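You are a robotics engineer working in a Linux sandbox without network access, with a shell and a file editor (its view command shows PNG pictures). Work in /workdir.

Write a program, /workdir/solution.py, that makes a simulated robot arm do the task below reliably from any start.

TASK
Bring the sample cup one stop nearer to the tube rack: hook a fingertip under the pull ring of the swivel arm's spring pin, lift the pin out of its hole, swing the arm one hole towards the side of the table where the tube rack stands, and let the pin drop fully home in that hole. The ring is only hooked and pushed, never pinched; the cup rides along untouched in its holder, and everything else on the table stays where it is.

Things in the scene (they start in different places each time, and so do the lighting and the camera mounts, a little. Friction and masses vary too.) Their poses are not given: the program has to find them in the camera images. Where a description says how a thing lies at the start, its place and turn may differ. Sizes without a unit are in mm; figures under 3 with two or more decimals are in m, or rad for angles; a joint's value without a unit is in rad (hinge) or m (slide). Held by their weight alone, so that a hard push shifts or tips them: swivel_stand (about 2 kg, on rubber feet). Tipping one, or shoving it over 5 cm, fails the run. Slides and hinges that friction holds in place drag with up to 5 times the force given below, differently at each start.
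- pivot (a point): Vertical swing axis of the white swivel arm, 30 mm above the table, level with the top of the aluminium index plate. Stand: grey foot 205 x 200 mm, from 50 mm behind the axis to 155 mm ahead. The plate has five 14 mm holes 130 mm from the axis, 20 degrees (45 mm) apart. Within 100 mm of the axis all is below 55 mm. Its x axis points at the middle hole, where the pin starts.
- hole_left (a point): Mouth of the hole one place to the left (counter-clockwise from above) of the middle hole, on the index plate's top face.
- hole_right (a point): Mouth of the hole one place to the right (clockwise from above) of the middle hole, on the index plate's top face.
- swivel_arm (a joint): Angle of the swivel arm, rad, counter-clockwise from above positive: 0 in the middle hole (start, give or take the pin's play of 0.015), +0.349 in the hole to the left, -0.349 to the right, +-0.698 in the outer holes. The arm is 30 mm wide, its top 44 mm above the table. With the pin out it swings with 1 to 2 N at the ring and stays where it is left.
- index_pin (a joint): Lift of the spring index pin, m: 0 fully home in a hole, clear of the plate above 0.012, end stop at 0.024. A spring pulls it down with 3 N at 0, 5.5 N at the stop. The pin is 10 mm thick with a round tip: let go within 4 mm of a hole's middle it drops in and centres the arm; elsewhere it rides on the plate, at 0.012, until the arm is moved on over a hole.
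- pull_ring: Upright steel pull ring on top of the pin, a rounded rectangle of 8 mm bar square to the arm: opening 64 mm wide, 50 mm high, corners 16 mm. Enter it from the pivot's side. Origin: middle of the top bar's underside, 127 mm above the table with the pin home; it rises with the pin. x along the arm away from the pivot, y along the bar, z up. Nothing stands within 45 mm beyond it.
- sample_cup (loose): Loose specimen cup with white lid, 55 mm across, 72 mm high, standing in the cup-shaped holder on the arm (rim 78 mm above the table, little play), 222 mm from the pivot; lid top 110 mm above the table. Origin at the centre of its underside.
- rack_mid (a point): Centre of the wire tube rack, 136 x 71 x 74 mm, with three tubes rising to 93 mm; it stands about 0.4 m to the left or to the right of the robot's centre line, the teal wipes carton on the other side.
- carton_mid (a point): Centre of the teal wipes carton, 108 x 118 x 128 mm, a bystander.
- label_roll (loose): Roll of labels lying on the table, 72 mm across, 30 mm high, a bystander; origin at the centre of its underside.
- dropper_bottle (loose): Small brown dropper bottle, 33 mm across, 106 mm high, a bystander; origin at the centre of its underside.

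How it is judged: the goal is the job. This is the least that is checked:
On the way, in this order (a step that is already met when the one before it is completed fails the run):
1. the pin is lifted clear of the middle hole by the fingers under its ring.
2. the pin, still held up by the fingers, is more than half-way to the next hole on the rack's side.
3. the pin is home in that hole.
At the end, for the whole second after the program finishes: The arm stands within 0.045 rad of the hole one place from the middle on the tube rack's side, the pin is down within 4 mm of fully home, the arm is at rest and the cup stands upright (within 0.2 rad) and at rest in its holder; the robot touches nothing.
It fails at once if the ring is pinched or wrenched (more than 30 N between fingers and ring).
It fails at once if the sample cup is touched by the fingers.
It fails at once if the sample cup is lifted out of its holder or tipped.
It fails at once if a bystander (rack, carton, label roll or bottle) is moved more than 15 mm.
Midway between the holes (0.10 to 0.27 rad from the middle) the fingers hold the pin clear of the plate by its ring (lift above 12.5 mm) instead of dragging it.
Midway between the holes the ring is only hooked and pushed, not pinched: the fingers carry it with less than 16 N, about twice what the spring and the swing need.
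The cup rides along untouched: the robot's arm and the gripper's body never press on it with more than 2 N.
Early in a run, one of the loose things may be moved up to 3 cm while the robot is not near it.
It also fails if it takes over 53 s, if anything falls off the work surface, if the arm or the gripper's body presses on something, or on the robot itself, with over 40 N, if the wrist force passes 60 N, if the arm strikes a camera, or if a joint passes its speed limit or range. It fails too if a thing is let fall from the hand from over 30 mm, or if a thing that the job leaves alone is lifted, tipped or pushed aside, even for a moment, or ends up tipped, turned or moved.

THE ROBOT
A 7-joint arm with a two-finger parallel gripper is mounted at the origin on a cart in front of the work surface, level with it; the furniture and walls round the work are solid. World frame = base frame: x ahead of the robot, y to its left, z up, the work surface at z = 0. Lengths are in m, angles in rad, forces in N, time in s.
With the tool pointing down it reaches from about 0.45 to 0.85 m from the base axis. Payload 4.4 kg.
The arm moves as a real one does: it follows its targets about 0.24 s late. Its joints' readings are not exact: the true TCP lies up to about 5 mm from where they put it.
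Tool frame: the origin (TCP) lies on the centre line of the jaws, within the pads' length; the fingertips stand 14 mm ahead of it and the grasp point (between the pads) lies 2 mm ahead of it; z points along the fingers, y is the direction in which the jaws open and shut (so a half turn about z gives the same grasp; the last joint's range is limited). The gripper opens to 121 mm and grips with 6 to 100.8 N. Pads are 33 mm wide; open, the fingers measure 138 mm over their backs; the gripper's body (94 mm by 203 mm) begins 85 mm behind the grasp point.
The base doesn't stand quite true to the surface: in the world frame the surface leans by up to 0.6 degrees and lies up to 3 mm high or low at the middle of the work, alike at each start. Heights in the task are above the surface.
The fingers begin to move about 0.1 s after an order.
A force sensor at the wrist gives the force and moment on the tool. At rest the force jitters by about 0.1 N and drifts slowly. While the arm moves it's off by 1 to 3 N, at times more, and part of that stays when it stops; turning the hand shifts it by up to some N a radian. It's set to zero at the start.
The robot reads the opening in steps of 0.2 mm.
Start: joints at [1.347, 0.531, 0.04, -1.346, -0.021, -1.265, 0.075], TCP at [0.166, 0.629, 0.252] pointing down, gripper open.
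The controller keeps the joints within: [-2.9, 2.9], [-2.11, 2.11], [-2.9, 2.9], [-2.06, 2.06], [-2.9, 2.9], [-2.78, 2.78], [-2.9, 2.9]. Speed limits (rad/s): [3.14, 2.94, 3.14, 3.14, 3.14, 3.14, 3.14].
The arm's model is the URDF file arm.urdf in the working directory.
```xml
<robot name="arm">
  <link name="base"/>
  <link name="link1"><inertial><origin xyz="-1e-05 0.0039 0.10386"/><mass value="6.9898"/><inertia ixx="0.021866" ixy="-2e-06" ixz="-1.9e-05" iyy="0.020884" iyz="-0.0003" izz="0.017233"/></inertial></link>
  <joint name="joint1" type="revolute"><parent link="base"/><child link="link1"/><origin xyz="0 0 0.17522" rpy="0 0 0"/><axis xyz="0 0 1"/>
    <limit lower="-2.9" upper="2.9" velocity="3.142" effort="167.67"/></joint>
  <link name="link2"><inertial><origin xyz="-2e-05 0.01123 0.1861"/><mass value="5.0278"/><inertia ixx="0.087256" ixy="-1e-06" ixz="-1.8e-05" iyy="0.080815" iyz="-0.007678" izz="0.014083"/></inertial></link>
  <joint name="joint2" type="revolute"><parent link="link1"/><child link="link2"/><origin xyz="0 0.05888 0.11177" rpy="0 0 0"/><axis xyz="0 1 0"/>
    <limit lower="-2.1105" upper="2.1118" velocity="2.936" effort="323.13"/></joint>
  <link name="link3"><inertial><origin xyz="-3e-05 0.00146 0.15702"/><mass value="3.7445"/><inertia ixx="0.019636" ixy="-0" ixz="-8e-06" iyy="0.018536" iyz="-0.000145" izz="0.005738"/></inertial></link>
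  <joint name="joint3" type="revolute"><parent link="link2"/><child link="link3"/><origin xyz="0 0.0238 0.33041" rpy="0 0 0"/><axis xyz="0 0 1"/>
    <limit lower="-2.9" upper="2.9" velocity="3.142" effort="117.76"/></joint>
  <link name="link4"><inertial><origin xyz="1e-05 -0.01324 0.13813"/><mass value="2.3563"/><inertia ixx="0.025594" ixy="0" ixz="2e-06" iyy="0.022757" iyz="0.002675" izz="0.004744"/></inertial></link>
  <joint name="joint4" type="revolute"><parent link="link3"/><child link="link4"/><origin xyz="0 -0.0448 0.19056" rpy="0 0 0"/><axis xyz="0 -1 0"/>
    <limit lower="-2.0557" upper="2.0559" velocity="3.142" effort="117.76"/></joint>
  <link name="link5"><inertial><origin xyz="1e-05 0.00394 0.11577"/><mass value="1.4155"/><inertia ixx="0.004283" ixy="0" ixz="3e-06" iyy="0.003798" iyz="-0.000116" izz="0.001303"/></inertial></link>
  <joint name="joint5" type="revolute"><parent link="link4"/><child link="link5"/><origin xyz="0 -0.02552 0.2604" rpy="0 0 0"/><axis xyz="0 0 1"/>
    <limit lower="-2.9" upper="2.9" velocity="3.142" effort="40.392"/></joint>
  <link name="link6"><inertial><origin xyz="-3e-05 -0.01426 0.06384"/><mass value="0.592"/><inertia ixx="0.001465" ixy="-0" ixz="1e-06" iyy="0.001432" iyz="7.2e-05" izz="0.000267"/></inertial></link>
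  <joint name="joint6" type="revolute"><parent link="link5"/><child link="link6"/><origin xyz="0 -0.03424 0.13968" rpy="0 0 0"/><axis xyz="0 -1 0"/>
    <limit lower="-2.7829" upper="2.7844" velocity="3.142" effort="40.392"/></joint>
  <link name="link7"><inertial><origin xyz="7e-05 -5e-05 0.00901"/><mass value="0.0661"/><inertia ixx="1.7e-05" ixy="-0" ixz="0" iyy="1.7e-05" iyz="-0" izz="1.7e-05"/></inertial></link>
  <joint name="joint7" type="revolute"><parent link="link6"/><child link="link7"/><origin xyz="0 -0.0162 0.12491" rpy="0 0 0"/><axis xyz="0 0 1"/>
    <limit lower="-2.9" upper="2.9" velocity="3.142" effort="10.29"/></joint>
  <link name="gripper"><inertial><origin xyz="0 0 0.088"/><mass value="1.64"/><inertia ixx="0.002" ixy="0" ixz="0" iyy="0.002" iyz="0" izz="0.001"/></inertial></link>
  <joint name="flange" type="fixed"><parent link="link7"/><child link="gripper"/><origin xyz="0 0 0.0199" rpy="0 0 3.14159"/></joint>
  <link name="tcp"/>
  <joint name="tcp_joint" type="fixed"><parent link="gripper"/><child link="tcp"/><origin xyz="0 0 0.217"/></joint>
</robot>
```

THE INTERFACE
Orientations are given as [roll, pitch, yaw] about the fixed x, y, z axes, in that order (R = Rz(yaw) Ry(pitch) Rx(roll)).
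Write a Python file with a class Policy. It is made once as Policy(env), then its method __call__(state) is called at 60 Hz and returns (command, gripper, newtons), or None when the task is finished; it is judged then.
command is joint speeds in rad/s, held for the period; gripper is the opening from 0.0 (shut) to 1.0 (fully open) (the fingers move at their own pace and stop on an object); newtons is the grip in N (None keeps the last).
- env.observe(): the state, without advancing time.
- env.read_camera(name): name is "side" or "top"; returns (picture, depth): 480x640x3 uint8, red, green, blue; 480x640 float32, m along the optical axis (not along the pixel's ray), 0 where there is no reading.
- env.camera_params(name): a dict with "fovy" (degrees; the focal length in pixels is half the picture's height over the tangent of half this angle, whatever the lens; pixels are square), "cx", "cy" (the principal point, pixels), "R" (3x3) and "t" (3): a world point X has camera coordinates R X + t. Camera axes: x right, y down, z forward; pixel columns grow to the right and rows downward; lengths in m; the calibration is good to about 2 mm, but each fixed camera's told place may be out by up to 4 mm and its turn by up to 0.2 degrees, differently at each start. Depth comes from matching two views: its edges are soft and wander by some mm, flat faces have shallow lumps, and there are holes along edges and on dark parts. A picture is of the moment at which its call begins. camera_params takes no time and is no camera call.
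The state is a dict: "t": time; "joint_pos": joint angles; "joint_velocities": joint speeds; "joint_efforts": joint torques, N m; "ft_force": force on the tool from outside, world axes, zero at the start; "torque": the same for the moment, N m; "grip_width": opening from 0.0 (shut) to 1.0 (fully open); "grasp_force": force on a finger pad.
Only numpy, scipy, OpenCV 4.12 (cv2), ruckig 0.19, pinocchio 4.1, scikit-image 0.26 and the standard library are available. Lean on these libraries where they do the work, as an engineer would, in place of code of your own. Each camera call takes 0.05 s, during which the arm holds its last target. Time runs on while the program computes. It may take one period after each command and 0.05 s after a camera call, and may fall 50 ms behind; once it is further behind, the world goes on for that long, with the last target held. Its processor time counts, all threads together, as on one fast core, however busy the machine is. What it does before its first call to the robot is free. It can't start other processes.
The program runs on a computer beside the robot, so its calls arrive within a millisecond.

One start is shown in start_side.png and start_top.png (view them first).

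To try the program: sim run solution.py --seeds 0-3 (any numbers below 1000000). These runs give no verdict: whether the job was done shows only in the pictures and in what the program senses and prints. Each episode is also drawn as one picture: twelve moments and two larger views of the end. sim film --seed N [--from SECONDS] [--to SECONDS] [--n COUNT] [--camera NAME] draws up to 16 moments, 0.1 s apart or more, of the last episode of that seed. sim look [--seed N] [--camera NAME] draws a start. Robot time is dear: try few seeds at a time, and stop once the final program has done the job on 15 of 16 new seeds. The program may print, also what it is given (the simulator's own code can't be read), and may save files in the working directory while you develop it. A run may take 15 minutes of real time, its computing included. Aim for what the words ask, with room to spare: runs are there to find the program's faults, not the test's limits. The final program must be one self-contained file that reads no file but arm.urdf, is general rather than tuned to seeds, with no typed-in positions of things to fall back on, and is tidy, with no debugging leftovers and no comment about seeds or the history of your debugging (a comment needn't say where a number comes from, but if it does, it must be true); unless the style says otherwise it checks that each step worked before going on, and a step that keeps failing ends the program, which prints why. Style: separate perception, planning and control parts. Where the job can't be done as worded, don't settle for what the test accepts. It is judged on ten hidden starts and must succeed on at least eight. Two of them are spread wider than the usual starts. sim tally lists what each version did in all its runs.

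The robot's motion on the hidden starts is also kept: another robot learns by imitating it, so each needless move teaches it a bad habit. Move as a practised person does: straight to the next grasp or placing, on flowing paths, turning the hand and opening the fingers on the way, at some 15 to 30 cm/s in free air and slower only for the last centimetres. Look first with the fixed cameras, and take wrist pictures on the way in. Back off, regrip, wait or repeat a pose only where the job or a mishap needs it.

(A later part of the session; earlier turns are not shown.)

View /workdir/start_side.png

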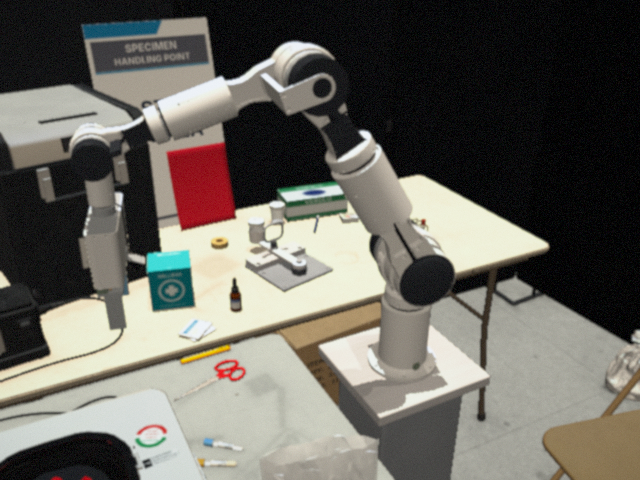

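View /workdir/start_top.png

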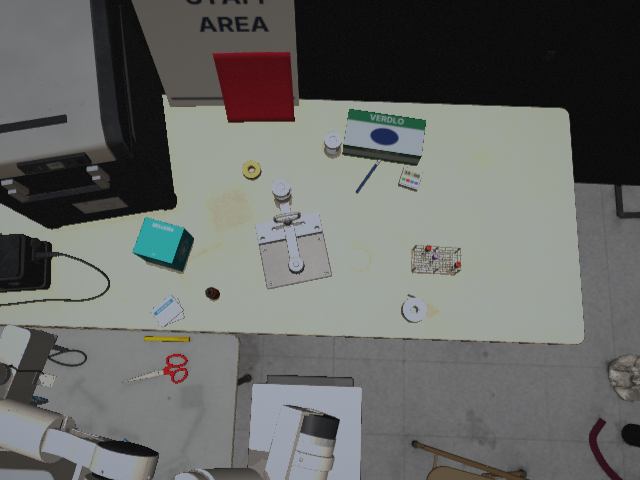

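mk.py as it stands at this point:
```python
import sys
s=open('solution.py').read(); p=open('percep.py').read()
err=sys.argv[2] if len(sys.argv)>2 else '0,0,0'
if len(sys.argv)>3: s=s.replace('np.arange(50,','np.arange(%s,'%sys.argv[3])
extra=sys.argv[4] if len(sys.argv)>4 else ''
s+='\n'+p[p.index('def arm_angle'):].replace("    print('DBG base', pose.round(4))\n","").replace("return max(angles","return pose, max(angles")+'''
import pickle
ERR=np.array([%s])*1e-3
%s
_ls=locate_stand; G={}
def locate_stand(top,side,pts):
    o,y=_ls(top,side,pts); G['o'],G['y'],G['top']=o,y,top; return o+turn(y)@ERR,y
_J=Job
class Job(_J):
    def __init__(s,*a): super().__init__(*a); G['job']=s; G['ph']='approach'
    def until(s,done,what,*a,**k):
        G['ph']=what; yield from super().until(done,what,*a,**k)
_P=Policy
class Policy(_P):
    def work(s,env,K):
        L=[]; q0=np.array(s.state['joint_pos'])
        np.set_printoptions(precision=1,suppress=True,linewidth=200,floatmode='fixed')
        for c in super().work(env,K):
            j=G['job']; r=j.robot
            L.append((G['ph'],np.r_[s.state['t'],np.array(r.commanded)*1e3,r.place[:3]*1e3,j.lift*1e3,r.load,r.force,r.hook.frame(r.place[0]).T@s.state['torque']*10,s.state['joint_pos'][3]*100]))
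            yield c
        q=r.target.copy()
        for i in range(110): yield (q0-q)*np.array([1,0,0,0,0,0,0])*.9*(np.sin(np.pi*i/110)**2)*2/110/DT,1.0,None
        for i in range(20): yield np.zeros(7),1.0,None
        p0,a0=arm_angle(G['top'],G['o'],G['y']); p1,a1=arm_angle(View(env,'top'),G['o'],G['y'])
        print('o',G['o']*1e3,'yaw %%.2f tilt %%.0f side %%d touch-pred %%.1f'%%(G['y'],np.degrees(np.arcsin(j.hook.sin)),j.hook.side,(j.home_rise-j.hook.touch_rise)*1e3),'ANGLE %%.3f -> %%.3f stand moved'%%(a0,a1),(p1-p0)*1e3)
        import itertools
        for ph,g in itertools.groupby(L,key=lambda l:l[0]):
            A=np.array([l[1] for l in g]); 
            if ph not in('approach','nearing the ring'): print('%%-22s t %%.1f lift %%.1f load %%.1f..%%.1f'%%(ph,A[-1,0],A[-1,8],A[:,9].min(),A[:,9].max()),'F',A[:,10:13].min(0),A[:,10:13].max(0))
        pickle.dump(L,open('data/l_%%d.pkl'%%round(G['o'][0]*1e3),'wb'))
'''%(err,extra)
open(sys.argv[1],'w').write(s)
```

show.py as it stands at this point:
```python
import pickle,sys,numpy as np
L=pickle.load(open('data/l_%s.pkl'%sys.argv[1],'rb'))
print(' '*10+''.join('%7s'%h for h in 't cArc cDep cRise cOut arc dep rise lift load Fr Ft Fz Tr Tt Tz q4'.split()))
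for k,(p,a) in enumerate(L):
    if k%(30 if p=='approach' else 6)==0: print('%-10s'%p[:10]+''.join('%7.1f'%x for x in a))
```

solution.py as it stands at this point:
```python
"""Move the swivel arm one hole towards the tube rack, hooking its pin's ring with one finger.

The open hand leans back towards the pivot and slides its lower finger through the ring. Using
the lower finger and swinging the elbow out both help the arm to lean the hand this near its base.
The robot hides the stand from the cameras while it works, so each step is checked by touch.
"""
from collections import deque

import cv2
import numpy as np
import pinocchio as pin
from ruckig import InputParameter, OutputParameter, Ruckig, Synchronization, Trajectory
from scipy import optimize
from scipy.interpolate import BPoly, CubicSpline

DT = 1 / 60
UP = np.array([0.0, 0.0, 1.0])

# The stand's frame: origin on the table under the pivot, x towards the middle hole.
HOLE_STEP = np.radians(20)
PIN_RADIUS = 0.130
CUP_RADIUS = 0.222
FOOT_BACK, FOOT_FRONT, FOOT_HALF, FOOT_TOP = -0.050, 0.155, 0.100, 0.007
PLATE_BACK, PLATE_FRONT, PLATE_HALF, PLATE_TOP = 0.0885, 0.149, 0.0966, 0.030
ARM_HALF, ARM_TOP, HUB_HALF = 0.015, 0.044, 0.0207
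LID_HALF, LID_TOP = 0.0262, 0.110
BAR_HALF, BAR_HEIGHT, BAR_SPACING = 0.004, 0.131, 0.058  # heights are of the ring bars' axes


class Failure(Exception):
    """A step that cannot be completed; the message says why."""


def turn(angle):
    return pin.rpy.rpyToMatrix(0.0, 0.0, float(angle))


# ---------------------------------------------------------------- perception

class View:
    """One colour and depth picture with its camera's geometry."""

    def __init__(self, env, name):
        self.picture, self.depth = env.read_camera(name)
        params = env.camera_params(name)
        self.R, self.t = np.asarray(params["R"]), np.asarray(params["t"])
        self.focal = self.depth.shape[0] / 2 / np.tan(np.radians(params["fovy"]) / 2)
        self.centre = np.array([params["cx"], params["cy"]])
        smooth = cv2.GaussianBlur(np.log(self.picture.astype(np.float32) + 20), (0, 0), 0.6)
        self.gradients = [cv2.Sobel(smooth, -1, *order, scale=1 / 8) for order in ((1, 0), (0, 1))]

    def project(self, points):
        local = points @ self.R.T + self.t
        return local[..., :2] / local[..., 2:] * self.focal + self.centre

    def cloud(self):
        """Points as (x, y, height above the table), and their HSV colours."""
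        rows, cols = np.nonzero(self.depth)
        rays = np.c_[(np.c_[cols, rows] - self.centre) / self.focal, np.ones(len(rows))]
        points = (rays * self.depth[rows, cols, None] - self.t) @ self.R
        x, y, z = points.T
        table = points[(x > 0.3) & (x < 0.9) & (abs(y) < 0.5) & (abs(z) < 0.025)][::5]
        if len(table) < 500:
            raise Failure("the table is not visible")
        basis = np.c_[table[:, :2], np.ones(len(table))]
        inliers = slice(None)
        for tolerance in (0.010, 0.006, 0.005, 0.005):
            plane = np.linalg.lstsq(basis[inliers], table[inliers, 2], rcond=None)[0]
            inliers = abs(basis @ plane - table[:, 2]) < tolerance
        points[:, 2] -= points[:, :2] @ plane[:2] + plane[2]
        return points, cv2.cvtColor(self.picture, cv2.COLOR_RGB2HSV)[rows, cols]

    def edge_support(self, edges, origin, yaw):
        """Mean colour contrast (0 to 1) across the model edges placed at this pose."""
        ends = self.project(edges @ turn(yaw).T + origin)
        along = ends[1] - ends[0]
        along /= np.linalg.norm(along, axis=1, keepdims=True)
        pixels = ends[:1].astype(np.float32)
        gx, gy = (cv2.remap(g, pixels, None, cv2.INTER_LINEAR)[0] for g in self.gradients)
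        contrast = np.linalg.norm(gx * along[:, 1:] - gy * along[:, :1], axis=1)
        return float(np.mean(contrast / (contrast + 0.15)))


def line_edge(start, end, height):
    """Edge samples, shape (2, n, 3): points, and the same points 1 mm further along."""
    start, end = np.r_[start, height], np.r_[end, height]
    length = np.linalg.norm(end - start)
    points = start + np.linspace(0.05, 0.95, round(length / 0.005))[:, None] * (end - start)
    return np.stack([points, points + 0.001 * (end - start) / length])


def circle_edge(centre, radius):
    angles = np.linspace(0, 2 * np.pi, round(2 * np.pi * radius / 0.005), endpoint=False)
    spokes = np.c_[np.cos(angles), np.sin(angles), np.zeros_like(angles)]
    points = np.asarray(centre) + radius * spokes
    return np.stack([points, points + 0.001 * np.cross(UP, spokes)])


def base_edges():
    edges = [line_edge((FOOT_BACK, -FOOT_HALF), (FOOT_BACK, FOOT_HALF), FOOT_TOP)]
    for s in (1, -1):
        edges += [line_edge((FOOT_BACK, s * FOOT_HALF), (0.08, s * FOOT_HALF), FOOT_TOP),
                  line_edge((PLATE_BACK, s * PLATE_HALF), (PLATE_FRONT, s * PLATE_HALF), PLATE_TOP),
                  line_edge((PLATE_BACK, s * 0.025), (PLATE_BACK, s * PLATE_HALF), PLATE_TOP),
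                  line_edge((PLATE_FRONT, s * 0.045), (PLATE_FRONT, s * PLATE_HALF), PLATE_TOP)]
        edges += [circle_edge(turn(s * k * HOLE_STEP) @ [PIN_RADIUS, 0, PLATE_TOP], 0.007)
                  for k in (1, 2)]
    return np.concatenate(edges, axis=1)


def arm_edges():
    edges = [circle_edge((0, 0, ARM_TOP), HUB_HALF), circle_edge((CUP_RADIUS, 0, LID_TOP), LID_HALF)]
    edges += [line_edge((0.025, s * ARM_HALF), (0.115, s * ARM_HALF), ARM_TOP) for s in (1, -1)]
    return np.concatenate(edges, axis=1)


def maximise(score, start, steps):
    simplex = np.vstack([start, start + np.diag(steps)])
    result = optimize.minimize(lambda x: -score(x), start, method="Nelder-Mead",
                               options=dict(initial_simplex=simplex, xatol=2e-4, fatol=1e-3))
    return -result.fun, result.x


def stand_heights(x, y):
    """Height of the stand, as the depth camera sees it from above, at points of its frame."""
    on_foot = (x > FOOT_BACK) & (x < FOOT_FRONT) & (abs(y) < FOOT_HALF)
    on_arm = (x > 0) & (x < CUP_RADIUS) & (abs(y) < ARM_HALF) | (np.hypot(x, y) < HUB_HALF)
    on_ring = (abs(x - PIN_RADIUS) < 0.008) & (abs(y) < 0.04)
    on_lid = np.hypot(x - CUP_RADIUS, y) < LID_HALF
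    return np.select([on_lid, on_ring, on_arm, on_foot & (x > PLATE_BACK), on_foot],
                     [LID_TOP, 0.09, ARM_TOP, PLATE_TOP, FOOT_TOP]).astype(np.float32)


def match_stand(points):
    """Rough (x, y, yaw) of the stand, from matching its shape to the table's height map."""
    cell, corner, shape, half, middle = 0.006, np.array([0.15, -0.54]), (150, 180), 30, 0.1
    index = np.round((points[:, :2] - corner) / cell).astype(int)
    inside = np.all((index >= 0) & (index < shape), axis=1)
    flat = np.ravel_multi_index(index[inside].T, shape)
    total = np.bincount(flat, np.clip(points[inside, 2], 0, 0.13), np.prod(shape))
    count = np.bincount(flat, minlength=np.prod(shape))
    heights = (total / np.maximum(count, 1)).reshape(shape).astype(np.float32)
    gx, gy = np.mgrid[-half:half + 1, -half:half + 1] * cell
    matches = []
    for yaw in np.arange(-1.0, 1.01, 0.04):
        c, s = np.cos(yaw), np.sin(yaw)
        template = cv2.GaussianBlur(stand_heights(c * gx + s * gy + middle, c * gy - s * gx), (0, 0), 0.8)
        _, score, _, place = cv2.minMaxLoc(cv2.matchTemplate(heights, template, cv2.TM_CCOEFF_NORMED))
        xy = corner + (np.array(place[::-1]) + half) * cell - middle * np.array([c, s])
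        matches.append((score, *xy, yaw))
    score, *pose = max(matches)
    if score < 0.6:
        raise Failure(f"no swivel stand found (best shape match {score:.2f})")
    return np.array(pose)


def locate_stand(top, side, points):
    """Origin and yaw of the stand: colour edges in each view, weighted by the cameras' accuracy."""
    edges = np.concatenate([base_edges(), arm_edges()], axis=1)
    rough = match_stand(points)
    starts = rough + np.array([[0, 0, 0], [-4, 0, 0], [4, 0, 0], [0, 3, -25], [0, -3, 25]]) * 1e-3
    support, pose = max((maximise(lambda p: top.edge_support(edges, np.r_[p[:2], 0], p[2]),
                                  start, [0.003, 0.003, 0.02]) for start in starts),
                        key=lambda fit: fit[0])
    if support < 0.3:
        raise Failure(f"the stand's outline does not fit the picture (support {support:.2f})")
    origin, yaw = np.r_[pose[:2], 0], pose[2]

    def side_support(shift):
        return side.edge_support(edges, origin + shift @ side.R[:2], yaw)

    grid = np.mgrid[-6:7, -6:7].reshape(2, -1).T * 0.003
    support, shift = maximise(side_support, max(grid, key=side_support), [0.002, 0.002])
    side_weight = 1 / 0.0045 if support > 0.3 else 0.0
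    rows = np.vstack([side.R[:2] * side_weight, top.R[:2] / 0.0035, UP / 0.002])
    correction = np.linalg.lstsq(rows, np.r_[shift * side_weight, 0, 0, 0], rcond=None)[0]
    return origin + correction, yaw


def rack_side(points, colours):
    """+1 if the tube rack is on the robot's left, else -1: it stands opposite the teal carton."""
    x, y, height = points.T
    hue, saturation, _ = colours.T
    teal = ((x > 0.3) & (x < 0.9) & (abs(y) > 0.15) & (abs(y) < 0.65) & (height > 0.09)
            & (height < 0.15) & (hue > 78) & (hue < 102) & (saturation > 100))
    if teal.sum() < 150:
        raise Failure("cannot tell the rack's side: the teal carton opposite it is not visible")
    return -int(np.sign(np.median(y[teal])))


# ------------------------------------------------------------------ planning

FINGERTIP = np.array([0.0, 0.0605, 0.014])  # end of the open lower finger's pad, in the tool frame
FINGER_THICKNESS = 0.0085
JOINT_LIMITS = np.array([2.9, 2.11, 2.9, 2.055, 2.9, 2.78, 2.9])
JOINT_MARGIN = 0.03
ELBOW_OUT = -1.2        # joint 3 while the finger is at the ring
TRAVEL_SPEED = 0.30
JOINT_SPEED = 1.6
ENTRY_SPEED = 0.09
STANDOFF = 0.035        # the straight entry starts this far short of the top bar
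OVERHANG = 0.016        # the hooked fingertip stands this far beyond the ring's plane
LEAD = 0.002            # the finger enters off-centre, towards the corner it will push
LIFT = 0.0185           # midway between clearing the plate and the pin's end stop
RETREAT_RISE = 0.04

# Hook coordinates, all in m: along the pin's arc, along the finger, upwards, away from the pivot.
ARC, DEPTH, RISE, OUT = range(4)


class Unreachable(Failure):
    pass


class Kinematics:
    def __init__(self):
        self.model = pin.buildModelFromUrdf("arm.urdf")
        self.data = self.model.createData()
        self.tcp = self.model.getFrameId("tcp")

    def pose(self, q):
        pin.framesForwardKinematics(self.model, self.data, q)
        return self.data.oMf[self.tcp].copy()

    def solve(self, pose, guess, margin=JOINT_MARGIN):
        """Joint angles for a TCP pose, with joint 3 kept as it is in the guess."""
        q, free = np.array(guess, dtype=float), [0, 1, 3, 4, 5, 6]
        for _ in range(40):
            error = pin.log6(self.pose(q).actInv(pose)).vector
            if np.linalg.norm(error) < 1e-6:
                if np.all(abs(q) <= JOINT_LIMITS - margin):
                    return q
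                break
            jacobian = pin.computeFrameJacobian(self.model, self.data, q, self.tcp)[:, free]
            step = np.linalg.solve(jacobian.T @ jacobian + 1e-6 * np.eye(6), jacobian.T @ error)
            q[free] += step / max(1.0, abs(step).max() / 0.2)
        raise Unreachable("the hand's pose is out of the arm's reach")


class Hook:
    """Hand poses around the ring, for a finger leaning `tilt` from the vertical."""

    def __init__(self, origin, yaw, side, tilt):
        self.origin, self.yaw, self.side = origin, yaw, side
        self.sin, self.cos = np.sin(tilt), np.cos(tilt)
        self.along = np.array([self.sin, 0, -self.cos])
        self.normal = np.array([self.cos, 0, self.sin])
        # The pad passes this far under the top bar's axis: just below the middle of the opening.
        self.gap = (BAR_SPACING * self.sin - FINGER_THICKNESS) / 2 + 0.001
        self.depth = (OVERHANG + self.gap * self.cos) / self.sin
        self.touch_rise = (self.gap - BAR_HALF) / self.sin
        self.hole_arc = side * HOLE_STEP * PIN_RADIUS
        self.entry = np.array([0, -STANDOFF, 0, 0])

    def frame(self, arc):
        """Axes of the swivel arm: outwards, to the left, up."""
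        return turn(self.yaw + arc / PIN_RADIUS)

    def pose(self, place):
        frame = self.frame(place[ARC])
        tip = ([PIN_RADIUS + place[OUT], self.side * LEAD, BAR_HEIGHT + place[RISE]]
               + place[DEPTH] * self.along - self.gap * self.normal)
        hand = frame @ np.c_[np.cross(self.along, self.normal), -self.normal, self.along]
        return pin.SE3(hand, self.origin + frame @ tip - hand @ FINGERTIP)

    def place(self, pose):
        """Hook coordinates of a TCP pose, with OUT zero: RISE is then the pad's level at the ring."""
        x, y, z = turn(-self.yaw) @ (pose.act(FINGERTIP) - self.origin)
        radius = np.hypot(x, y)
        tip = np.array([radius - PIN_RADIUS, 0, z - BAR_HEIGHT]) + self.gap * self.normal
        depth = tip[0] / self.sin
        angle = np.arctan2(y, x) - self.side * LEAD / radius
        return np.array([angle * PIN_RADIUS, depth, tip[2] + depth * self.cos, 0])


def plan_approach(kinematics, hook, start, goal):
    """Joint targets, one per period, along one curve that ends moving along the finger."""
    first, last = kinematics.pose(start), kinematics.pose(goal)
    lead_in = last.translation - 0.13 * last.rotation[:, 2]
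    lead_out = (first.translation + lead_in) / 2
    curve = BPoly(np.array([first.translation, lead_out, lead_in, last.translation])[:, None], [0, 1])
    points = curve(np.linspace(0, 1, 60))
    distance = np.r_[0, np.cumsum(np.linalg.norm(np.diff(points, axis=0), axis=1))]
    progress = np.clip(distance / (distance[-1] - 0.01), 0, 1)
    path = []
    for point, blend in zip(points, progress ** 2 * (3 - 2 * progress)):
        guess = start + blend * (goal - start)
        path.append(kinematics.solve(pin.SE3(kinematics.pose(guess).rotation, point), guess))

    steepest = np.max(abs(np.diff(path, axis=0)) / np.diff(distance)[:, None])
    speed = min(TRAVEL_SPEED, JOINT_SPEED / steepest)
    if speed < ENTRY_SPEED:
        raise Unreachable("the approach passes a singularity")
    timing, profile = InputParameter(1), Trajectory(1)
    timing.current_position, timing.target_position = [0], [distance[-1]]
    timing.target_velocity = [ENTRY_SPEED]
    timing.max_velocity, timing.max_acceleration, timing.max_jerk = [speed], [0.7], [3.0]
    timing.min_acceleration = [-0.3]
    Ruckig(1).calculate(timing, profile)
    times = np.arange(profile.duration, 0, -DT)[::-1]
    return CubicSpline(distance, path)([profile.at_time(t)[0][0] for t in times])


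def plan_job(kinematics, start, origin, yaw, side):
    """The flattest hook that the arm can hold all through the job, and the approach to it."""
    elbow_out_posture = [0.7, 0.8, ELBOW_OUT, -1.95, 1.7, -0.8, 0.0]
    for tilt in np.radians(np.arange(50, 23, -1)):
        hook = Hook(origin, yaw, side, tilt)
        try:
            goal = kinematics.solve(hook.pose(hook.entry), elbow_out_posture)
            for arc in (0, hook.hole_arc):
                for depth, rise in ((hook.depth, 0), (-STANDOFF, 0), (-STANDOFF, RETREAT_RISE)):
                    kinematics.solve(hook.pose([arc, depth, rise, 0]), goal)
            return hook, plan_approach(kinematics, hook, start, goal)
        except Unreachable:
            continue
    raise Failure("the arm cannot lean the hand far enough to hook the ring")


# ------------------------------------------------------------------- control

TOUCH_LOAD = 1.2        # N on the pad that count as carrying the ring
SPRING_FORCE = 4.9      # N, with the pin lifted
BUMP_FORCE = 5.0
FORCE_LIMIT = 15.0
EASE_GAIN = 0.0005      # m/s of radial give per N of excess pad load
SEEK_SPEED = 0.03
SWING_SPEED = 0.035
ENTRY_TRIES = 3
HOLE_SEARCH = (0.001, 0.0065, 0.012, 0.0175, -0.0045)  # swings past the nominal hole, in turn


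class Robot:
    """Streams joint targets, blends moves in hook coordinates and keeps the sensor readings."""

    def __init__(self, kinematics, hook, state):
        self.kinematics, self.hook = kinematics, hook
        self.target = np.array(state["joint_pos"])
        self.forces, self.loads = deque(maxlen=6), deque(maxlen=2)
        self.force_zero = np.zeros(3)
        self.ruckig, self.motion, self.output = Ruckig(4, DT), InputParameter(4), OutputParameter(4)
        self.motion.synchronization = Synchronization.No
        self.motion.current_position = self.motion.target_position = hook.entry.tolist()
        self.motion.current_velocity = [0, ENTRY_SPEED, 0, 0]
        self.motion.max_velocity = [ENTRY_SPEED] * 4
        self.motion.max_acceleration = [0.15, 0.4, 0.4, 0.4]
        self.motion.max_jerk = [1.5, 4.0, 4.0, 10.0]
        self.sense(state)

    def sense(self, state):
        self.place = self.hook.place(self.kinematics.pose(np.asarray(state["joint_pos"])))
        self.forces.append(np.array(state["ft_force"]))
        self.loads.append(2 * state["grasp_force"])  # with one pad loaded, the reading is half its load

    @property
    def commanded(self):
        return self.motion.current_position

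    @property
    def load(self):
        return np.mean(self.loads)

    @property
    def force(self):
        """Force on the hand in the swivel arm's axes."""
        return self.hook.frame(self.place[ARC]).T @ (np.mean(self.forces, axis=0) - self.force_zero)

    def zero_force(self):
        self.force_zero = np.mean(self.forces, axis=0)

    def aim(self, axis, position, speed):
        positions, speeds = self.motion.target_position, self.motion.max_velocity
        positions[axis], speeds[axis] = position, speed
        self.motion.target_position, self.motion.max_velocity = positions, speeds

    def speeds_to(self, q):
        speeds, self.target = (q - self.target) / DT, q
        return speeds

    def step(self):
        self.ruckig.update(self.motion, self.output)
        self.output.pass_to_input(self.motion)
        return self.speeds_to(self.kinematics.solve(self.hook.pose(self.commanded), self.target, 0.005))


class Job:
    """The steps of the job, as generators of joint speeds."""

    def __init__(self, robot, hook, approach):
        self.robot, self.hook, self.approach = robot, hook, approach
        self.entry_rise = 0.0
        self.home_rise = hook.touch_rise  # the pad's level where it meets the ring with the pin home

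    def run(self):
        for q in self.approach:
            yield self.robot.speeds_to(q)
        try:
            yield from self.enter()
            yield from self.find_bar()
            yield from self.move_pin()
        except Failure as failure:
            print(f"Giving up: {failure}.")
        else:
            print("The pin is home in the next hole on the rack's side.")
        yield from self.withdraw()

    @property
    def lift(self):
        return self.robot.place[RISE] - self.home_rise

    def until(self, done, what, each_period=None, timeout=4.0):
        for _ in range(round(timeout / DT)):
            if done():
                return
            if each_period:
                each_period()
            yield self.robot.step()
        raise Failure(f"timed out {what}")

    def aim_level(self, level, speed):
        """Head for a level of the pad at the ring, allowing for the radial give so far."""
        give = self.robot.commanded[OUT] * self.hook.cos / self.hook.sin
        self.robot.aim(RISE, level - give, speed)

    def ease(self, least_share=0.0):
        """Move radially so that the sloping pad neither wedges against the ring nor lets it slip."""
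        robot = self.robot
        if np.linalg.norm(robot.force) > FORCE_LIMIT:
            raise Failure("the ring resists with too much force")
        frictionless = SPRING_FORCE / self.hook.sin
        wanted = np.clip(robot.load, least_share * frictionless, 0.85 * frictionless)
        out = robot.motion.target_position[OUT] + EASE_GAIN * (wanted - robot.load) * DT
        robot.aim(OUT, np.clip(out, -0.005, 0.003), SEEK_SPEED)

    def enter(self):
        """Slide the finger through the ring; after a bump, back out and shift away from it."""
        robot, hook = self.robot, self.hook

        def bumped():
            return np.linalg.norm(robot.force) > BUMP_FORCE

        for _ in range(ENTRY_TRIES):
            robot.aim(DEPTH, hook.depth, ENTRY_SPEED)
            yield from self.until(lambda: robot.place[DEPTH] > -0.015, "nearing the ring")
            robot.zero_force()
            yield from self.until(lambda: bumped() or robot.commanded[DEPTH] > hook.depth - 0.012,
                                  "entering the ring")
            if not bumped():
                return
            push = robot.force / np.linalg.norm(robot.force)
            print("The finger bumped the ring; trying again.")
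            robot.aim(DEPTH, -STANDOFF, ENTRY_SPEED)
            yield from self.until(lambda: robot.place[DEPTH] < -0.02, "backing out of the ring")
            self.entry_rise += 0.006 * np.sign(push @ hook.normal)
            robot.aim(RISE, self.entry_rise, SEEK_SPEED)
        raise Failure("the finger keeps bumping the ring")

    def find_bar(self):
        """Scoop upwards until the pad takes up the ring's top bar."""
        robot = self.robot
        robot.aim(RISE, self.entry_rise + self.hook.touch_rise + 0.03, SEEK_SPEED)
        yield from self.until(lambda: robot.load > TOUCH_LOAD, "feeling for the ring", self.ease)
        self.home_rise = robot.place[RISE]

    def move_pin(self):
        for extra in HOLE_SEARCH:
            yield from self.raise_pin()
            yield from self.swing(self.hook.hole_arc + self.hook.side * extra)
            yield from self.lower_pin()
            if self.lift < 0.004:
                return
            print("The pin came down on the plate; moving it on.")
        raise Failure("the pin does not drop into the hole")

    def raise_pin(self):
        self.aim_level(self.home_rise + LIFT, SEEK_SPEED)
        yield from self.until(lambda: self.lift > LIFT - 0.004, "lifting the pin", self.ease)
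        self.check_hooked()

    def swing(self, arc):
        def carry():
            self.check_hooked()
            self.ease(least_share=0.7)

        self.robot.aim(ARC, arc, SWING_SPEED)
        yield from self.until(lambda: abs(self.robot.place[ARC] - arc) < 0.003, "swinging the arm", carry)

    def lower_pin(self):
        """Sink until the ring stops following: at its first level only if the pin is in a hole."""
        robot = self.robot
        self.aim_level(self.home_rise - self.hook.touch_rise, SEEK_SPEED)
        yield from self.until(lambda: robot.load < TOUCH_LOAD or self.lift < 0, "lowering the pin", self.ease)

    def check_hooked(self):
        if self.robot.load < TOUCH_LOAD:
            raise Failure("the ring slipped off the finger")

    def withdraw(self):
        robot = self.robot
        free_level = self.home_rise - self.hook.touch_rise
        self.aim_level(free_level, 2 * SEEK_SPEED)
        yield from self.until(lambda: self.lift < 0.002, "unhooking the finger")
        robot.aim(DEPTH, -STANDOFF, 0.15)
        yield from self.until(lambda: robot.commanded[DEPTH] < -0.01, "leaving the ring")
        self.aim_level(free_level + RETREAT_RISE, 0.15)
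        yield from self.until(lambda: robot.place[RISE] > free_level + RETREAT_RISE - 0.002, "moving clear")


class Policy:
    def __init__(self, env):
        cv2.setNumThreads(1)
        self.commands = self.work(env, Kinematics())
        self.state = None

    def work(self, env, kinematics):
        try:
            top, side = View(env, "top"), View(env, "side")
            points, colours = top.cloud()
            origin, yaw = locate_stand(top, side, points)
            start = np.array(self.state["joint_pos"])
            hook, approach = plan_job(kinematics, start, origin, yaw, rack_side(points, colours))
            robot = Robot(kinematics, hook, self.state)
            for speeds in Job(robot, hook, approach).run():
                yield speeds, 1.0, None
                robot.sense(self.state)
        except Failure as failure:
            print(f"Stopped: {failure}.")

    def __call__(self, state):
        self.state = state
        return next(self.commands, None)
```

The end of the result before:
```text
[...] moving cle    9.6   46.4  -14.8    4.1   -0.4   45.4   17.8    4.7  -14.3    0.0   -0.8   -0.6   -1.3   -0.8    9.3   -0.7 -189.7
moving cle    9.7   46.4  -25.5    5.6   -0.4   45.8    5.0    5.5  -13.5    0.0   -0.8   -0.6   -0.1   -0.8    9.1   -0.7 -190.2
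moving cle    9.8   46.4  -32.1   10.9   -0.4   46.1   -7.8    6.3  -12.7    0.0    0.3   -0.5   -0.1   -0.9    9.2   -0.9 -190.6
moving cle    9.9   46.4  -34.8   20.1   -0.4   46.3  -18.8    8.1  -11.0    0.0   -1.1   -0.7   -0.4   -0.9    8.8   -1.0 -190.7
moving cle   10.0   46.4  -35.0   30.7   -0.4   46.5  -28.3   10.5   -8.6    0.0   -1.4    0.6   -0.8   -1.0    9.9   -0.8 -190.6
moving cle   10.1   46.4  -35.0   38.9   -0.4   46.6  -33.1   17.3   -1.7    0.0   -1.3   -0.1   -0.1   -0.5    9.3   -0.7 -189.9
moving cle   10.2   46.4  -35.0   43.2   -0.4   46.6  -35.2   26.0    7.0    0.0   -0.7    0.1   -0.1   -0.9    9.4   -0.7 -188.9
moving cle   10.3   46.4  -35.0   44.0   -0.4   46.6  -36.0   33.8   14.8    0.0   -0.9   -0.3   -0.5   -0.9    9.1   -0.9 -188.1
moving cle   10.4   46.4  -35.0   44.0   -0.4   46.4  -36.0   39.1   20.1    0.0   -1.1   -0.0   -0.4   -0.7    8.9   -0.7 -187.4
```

```bash
cd /workdir; python3 - <<'E'
s=open('solution.py').read()
def rep(a,b):
    global s
    assert s.count(a)==1,a
    s=s.replace(a,b)
def between(a,b,new):
    global s
    s=s[:s.index(a)]+new+s[s.index(b):]
rep("import deque","import deque, namedtuple")
rep("ENTRY_SPEED = 0.09","ENTRY_SPEED = 0.08")
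rep("OVERHANG = 0.016        # the hooked fingertip stands this far beyond the ring's plane","OVERHANG = 0.029        # the top bar rests on the finger this far from its tip")
rep("LIFT = 0.0185           # midway between","LIFT = 0.019            # about midway between")
rep("ARC, DEPTH, RISE, OUT = range(4)\n","ARC, DEPTH, RISE, OUT = range(4)\n# The measured fingertip; `rise` and `out` count from its place when fully entered.\nTip = namedtuple(\"Tip\", \"arc depth rise out\")\n")
between("        # The pad passes this far","        self.hole_arc =",'''        # The pad enters this far under the top bar's axis: mid-opening, or lower for a steep finger.
        self.gap = max((BAR_SPACING * self.sin - FINGER_THICKNESS) / 2, 0.012)
        self.touch_rise = (self.gap - BAR_HALF) / self.sin
        self.depth = OVERHANG + self.touch_rise * self.cos
''')
between("    def place(self, pose):","def plan_approach",'''    def tip(self, pose):
        x, y, z = turn(-self.yaw) @ (pose.act(FINGERTIP) - self.origin)
        radius = np.hypot(x, y)
        angle = np.arctan2(y, x) - self.side * LEAD / radius
        offset = np.array([radius - PIN_RADIUS, 0, z - BAR_HEIGHT]) + self.gap * self.normal
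        out, _, rise = offset - self.depth * self.along
        return Tip(angle * PIN_RADIUS, offset @ self.along, rise, out)


''')
between("TOUCH_LOAD = 1.2","class Policy:",'''TOUCH_LOAD = 1.2        # N on the pad that count as carrying the ring
SPRING_FORCE = 4.9      # N, with the pin lifted
BUMP_FORCE = 5.0
FORCE_LIMIT = 18.0
EASE_GAIN = 0.0006      # m/s of radial give per N of excess pad load
CREEP = 0.0005          # m that the ring lags the finger per N of sideways drag
LAG_PERIODS = 14
SEEK_SPEED = 0.03
SWING_SPEED = 0.035
RETREAT_SPEED = 0.15
ENTRY_TRIES = 3
PLATE_LIFT = 0.012      # the pin's lift when it rests on the plate
HOLE_SEARCH = (0.0, 0.0055, 0.011, -0.0055, 0.0165)  # swings past the expected hole, in turn


class Robot:
    """Streams joint targets, blends moves in hook coordinates and keeps the sensor readings."""

    def __init__(self, kinematics, hook, state):
        self.kinematics, self.hook = kinematics, hook
        self.target = np.array(state["joint_pos"])
        self.wrenches, self.loads = deque(maxlen=8), deque(maxlen=2)
        self.arcs, self.sags = deque(maxlen=LAG_PERIODS + 1), deque(maxlen=20)
        self.wrench_zero = np.zeros((2, 3))
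        self.ruckig, self.motion, self.output = Ruckig(4, DT), InputParameter(4), OutputParameter(4)
        self.motion.synchronization = Synchronization.No
        self.motion.current_position = self.motion.target_position = hook.entry.tolist()
        self.motion.current_velocity = [0, ENTRY_SPEED, 0, 0]
        self.motion.max_velocity = [ENTRY_SPEED] * 4
        self.motion.max_acceleration = [0.15, 0.8, 0.4, 0.4]
        self.motion.max_jerk = [1.5, 12.0, 4.0, 4.0]
        self.sense(state)

    def sense(self, state):
        self.tip = self.hook.tip(self.kinematics.pose(np.asarray(state["joint_pos"])))
        self.wrenches.append(np.array([state["ft_force"], state["torque"]]) @ self.hook.frame(self.tip.arc))
        self.loads.append(2 * state["grasp_force"])  # with one pad loaded, the reading is half its load
        self.arcs.append(self.commanded[ARC])
        self.sags.append(self.arcs[0] - self.tip.arc)

    @property
    def commanded(self):
        return self.motion.current_position

    @property
    def load(self):
        """Load on the finger: positive on its pad, negative on its back."""
        pitching_moment = (self.wrenches[-1] - self.wrench_zero)[1, 1]
        return np.copysign(np.mean(self.loads), pitching_moment)

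    @property
    def force(self):
        """Force on the hand in the swivel arm's axes."""
        return np.mean(self.wrenches, axis=0)[0] - self.wrench_zero[0]

    @property
    def sag(self):
        """How far the finger falls short along the arc, beyond the arm's usual lag."""
        return np.clip(np.mean(self.sags), -0.008, 0.008)

    def zero_wrench(self):
        self.wrench_zero = np.mean(self.wrenches, axis=0)

    def aim(self, axis, position, speed):
        positions, speeds = self.motion.target_position, self.motion.max_velocity
        positions[axis], speeds[axis] = position, speed
        self.motion.target_position, self.motion.max_velocity = positions, speeds

    def shift_out(self, distance):
        self.aim(OUT, np.clip(self.motion.target_position[OUT] + distance, -0.006, 0.004), SEEK_SPEED)

    def speeds_to(self, q):
        speeds, self.target = (q - self.target) / DT, q
        return speeds

    def step(self):
        self.ruckig.update(self.motion, self.output)
        self.output.pass_to_input(self.motion)
        return self.speeds_to(self.kinematics.solve(self.hook.pose(self.commanded), self.target, margin=0))


class Job:
    """The steps of the job, as generators of joint speeds."""

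    def __init__(self, robot, hook, approach):
        self.robot, self.hook, self.approach = robot, hook, approach
        self.home_rise = hook.touch_rise  # where the pad meets the top bar with the pin home
        self.bar_rise = hook.touch_rise   # where the top bar was last felt, or is expected
        self.goal_arc = 0.0

    def run(self):
        for q in self.approach:
            yield self.robot.speeds_to(q)
        try:
            yield from self.enter()
            yield from self.find_bar()
            yield from self.move_pin()
        except Failure as failure:
            print(f"Giving up: {failure}.")
            if self.robot.load > TOUCH_LOAD:
                yield from self.lower_pin()
            yield from self.withdraw(self.robot.tip.arc)
        else:
            print("The pin is home in the next hole on the rack's side.")
            yield from self.withdraw(self.hook.hole_arc)

    @property
    def lift(self):
        return self.robot.tip.rise - self.home_rise

    def until(self, done, what, each_period=None, timeout=4.0):
        for _ in range(round(timeout / DT)):
            if done():
                return
            if each_period:
                each_period()
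            yield self.robot.step()
        raise Failure(f"timed out {what}")

    def ease(self, least=0.0, most=0.85):
        """Move radially so that the sloping pad neither wedges against the ring nor lets it slip.

        The pad's load is kept between two shares of what it would be without friction.
        """
        robot = self.robot
        if np.linalg.norm(robot.force) > FORCE_LIMIT:
            raise Failure("the ring resists with too much force")
        frictionless = SPRING_FORCE / self.hook.sin
        wanted = np.clip(robot.load, least * frictionless, most * frictionless)
        robot.shift_out(EASE_GAIN * (wanted - robot.load) * DT)

    def enter(self):
        """Slide the finger in under the top bar; after a bump, back out and shift away from it."""
        robot, hook = self.robot, self.hook

        def bumped():
            return abs(robot.load) > 2 * TOUCH_LOAD or np.linalg.norm(robot.force) > BUMP_FORCE

        for _ in range(ENTRY_TRIES):
            robot.aim(DEPTH, hook.depth, ENTRY_SPEED)
            yield from self.until(lambda: robot.commanded[DEPTH] > 0.005, "nearing the ring")
            robot.zero_wrench()
            yield from self.until(lambda: bumped() or robot.tip.depth > 0.006, "entering the ring")
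            if not bumped():
                return
            print("The finger bumped the top of the ring; entering lower.")
            robot.aim(DEPTH, -STANDOFF, RETREAT_SPEED)
            yield from self.until(lambda: robot.tip.depth < -0.015, "backing out of the ring")
            self.bar_rise -= 0.006 / hook.sin
            robot.aim(RISE, self.bar_rise - hook.touch_rise, ENTRY_SPEED)
        raise Failure("the finger keeps bumping the ring")

    def find_bar(self):
        """Scoop upwards until the pad takes up the ring's top bar."""
        robot = self.robot
        robot.aim(RISE, self.bar_rise + 0.025, SEEK_SPEED)
        yield from self.until(lambda: robot.load > TOUCH_LOAD, "feeling for the ring", self.ease)
        self.home_rise = self.bar_rise = robot.tip.rise + robot.tip.out * self.hook.cos / self.hook.sin

    def move_pin(self):
        for extra in HOLE_SEARCH:
            yield from self.raise_pin()
            yield from self.swing(self.hook.hole_arc + self.hook.side * extra)
            yield from self.lower_pin()
            if self.lift < PLATE_LIFT / 2:
                return
            print("The pin came down on the plate beside the hole.")
        raise Failure("the pin does not drop into the hole")

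    def raise_pin(self):
        self.robot.aim(RISE, self.home_rise + LIFT, SEEK_SPEED)
        yield from self.until(lambda: self.lift > PLATE_LIFT and self.robot.load > 2 * TOUCH_LOAD,
                              "lifting the pin", self.ease)

    def swing(self, arc):
        """Carry the ring along its arc, leading it by as much as the hinge's drag holds it back."""
        robot, drags = self.robot, deque(maxlen=30)

        def carry():
            if robot.load < TOUCH_LOAD:
                raise Failure("the ring slipped off the finger")
            self.ease(least=0.75)
            drags.append(-robot.force[1])
            robot.aim(ARC, arc + CREEP * np.mean(drags) + robot.sag, SWING_SPEED)

        def arrived():
            return drags and abs(robot.commanded[ARC] - robot.motion.target_position[ARC]) < 0.0002

        yield from self.until(arrived, "swinging the arm", carry)
        if abs(robot.tip.arc - arc) > 0.012:
            raise Failure("the swivel arm does not follow")

    def lower_pin(self):
        """Sink until the ring stops following: back at its first height only if the pin is in a hole."""
        robot = self.robot
        robot.shift_out(-0.0006)
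        robot.aim(RISE, self.home_rise - self.hook.touch_rise, SEEK_SPEED)
        yield from self.until(lambda: robot.load < TOUCH_LOAD or self.lift < 0.001, "lowering the pin",
                              lambda: self.ease(most=0.6))
        self.bar_rise = robot.tip.rise

    def withdraw(self, arc):
        """Drop to the middle of the opening, slide back out and rise clear."""
        robot = self.robot
        free_rise = self.bar_rise - self.hook.touch_rise
        robot.aim(RISE, free_rise, ENTRY_SPEED)
        robot.aim(ARC, arc, SWING_SPEED)
        yield from self.until(lambda: robot.commanded[RISE] < free_rise + 0.002, "unhooking the finger")
        robot.aim(DEPTH, -STANDOFF, RETREAT_SPEED)
        yield from self.until(lambda: robot.commanded[DEPTH] < -0.015, "leaving the ring")
        robot.aim(RISE, RETREAT_RISE, RETREAT_SPEED)
        robot.aim(OUT, 0, SEEK_SPEED)
        clear_rise = RETREAT_RISE + (STANDOFF + self.hook.depth) * self.hook.cos
        yield from self.until(lambda: robot.tip.rise > clear_rise - 0.002, "moving clear")
        if abs(robot.load) > TOUCH_LOAD:
            raise Failure("the finger is still touching something")


''')
rep("        self.goal_arc = 0.0\n","")
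open('solution.py','w').write(s)
m=open('mk.py').read().replace("r.place[:3]*1e3","np.array([r.tip.arc,r.tip.depth,r.tip.out])*1e3").replace("r.place[0]","r.tip.arc")
open('mk.py','w').write(m)
E
sed -i 's/dep rise lift/dep out lift/' show.py; python3 mk.py dev.py; sim run dev.py --seeds 2,6,7,8
```

```text
seed 2: ran (13.77 s, 0.16 s of it while the program computed)
  peaks (forces smoothed over 0.04 s; joint_speed as a share of its limit): {'wrist_N': 8.81, 'joint_speed': 0.43}
  printed:
    The pin is home in the next hole on the rack's side.
    o [425.2 -24.4  -0.7] yaw -0.24 tilt 31 side -1 touch-pred -3.7 ANGLE 0.000 -> -0.344 stand moved [ 0.5  0.2 -3.2]
    entering the ring      t 4.9 lift 15.9 load 0.0..0.0 F [ 0.0 -0.3 -0.7] [0.9 0.7 0.4]
    feeling for the ring   t 5.6 lift -3.3 load 0.0..0.9 F [-0.4 -0.5 -1.5] [ 0.9  0.7 -0.6]
    lifting the pin        t 6.0 lift 11.7 load 2.3..5.2 F [-2.9 -0.8 -4.8] [-0.6  0.4 -1.2]
    swinging the arm       t 7.7 lift 20.1 load 5.1..7.6 F [-5.2 -0.9 -6.2] [-2.2  5.2 -4.6]
    lowering the pin       t 8.6 lift 1.9 load 1.7..5.2 F [-3.2  2.6 -6.0] [-1.7  4.4 -3.1]
    unhooking the finger   t 8.8 lift -2.5 load -0.0..0.8 F [-2.2  0.0 -2.8] [ 0.9  2.7 -0.7]
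    leaving the ring       t 9.3 lift 7.3 load -0.0..-0.0 F [ 0.2 -0.6 -2.4] [ 1.4  0.5 -0.2]
    moving clear           t 10.2 lift 92.3 load -0.0..-0.0 F [ 0.2 -0.7 -1.9] [1.2 0.6 0.7]
seed 6: ran (13.43 s, 0.15 s of it while the program computed)
  peaks (forces smoothed over 0.04 s; joint_speed as a share of its limit): {'wrist_N': 8.04, 'joint_speed': 0.41}
  printed:
    The pin is home in the next hole on the rack's side.
    o [458.7 -86.3  -0.2] yaw -0.08 tilt 37 side 1 touch-pred -1.1 ANGLE 0.000 -> 0.360 stand moved [-0.1 -0.1  0.6]
    entering the ring      t 4.5 lift 13.8 load 0.0..0.0 F [-0.5 -0.5 -0.4] [0.0 0.4 0.1]
    feeling for the ring   t 5.3 lift -1.5 load 0.0..0.0 F [-0.7 -1.0 -1.0] [ 0.4 -0.2  0.2]
    lifting the pin        t 5.7 lift 11.9 load 1.3..4.3 F [-1.9 -1.6 -4.3] [-0.5 -0.6 -1.1]
    swinging the arm       t 7.3 lift 19.9 load 4.4..7.5 F [-5.9 -4.5 -5.9] [-2.1 -1.5 -4.4]
    lowering the pin       t 8.3 lift 1.1 load 3.2..7.4 F [-5.9 -3.7 -5.5] [-2.5 -2.8 -3.5]
    unhooking the finger   t 8.4 lift -3.2 load 0.0..2.0 F [-2.4 -2.8 -3.4] [-0.5 -0.0  0.1]
    leaving the ring       t 9.0 lift 5.4 load -0.0..-0.0 F [-0.6 -0.6 -0.9] [0.1 0.1 0.1]
    moving clear           t 9.9 lift 84.7 load 0.0..0.0 F [-1.2 -1.3 -1.1] [0.3 0.1 0.4]
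seed 7: ran (13.71 s, 0.16 s of it while the program computed)
  peaks (forces smoothed over 0.04 s; joint_speed as a share of its limit): {'wrist_N': 10.03, 'joint_speed': 0.44}
  printed:
    The pin is home in the next hole on the rack's side.
    o [443.8  10.8  -0.6] yaw -0.16 tilt 34 side 1 touch-pred -0.7 ANGLE -0.004 -> 0.348 stand moved [0.1 0.0 4.4]
    entering the ring      t 4.8 lift 15.1 load -0.0..-0.0 F [-0.2 -0.5 -0.2] [0.3 0.0 0.3]
    feeling for the ring   t 5.6 lift -0.9 load 0.0..0.6 F [-0.3 -0.8 -0.9] [0.8 0.3 0.4]
    lifting the pin        t 6.0 lift 11.6 load 1.8..4.4 F [-1.8 -2.0 -4.6] [ 0.1  0.0 -1.2]
    swinging the arm       t 7.7 lift 18.6 load 4.5..8.2 F [-6.2 -6.0 -5.4] [-1.9 -2.1 -4.4]
    lowering the pin       t 8.6 lift 1.3 load 5.4..9.4 F [-7.0 -4.7 -5.5] [-4.1 -3.8 -3.1]
    unhooking the finger   t 8.8 lift -2.1 load 0.7..4.9 F [-4.1 -4.0 -3.0] [-1.9 -1.4 -0.3]
    leaving the ring       t 9.3 lift 5.4 load -0.1..0.3 F [-1.4 -1.0 -2.0] [1.5 0.6 0.1]
    moving clear           t 10.2 lift 87.2 load -0.0..-0.0 F [-0.4 -0.4 -2.0] [1.2 1.0 0.3]
seed 8: ran (13.55 s, 0.13 s of it while the program computed)
  peaks (forces smoothed over 0.04 s; joint_speed as a share of its limit): {'wrist_N': 8.56, 'joint_speed': 0.42}
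  printed:
    The pin is home in the next hole on the rack's side.
    o [407.1  87.0   0.1] yaw 0.17 tilt 33 side 1 touch-pred 4.9 ANGLE -0.004 -> 0.356 stand moved [ 0.4 -0.1  7.3]
    entering the ring      t 4.5 lift 15.5 load 0.0..0.0 F [ 0.0 -0.0 -0.2] [0.5 0.5 0.3]
    feeling for the ring   t 5.4 lift 4.5 load -0.0..0.0 F [-0.1 -0.4 -0.7] [1.1 0.6 1.0]
    lifting the pin        t 5.9 lift 11.7 load 1.3..4.6 F [-1.7 -0.7 -4.5] [-0.1 -0.2 -0.4]
    swinging the arm       t 7.5 lift 18.7 load 4.7..7.1 F [-4.5 -5.3 -5.9] [-1.8 -0.5 -4.1]
    lowering the pin       t 8.5 lift 1.1 load 1.9..7.9 F [-4.6 -4.5 -4.7] [-2.3 -1.6  0.5]
    unhooking the finger   t 8.6 lift -3.2 load 0.0..1.8 F [-2.1 -1.4  0.2] [-0.0 -0.5  0.7]
    leaving the ring       t 9.2 lift 6.9 load -0.0..-0.0 F [ 0.3 -1.1 -0.9] [2.3 0.4 0.7]
    moving clear           t 10.0 lift 82.2 load -0.0..-0.0 F [ 0.0 -1.0 -0.3] [1.3 0.8 1.2]
seed 2 drawn, picture: /workdir/pics/film_18_2.png
seed 6 drawn, picture: /workdir/pics/film_18_6.png
seed 7 drawn, picture: /workdir/pics/film_18_7.png
seed 8 drawn, picture: /workdir/pics/film_18_8.png
4 run
```

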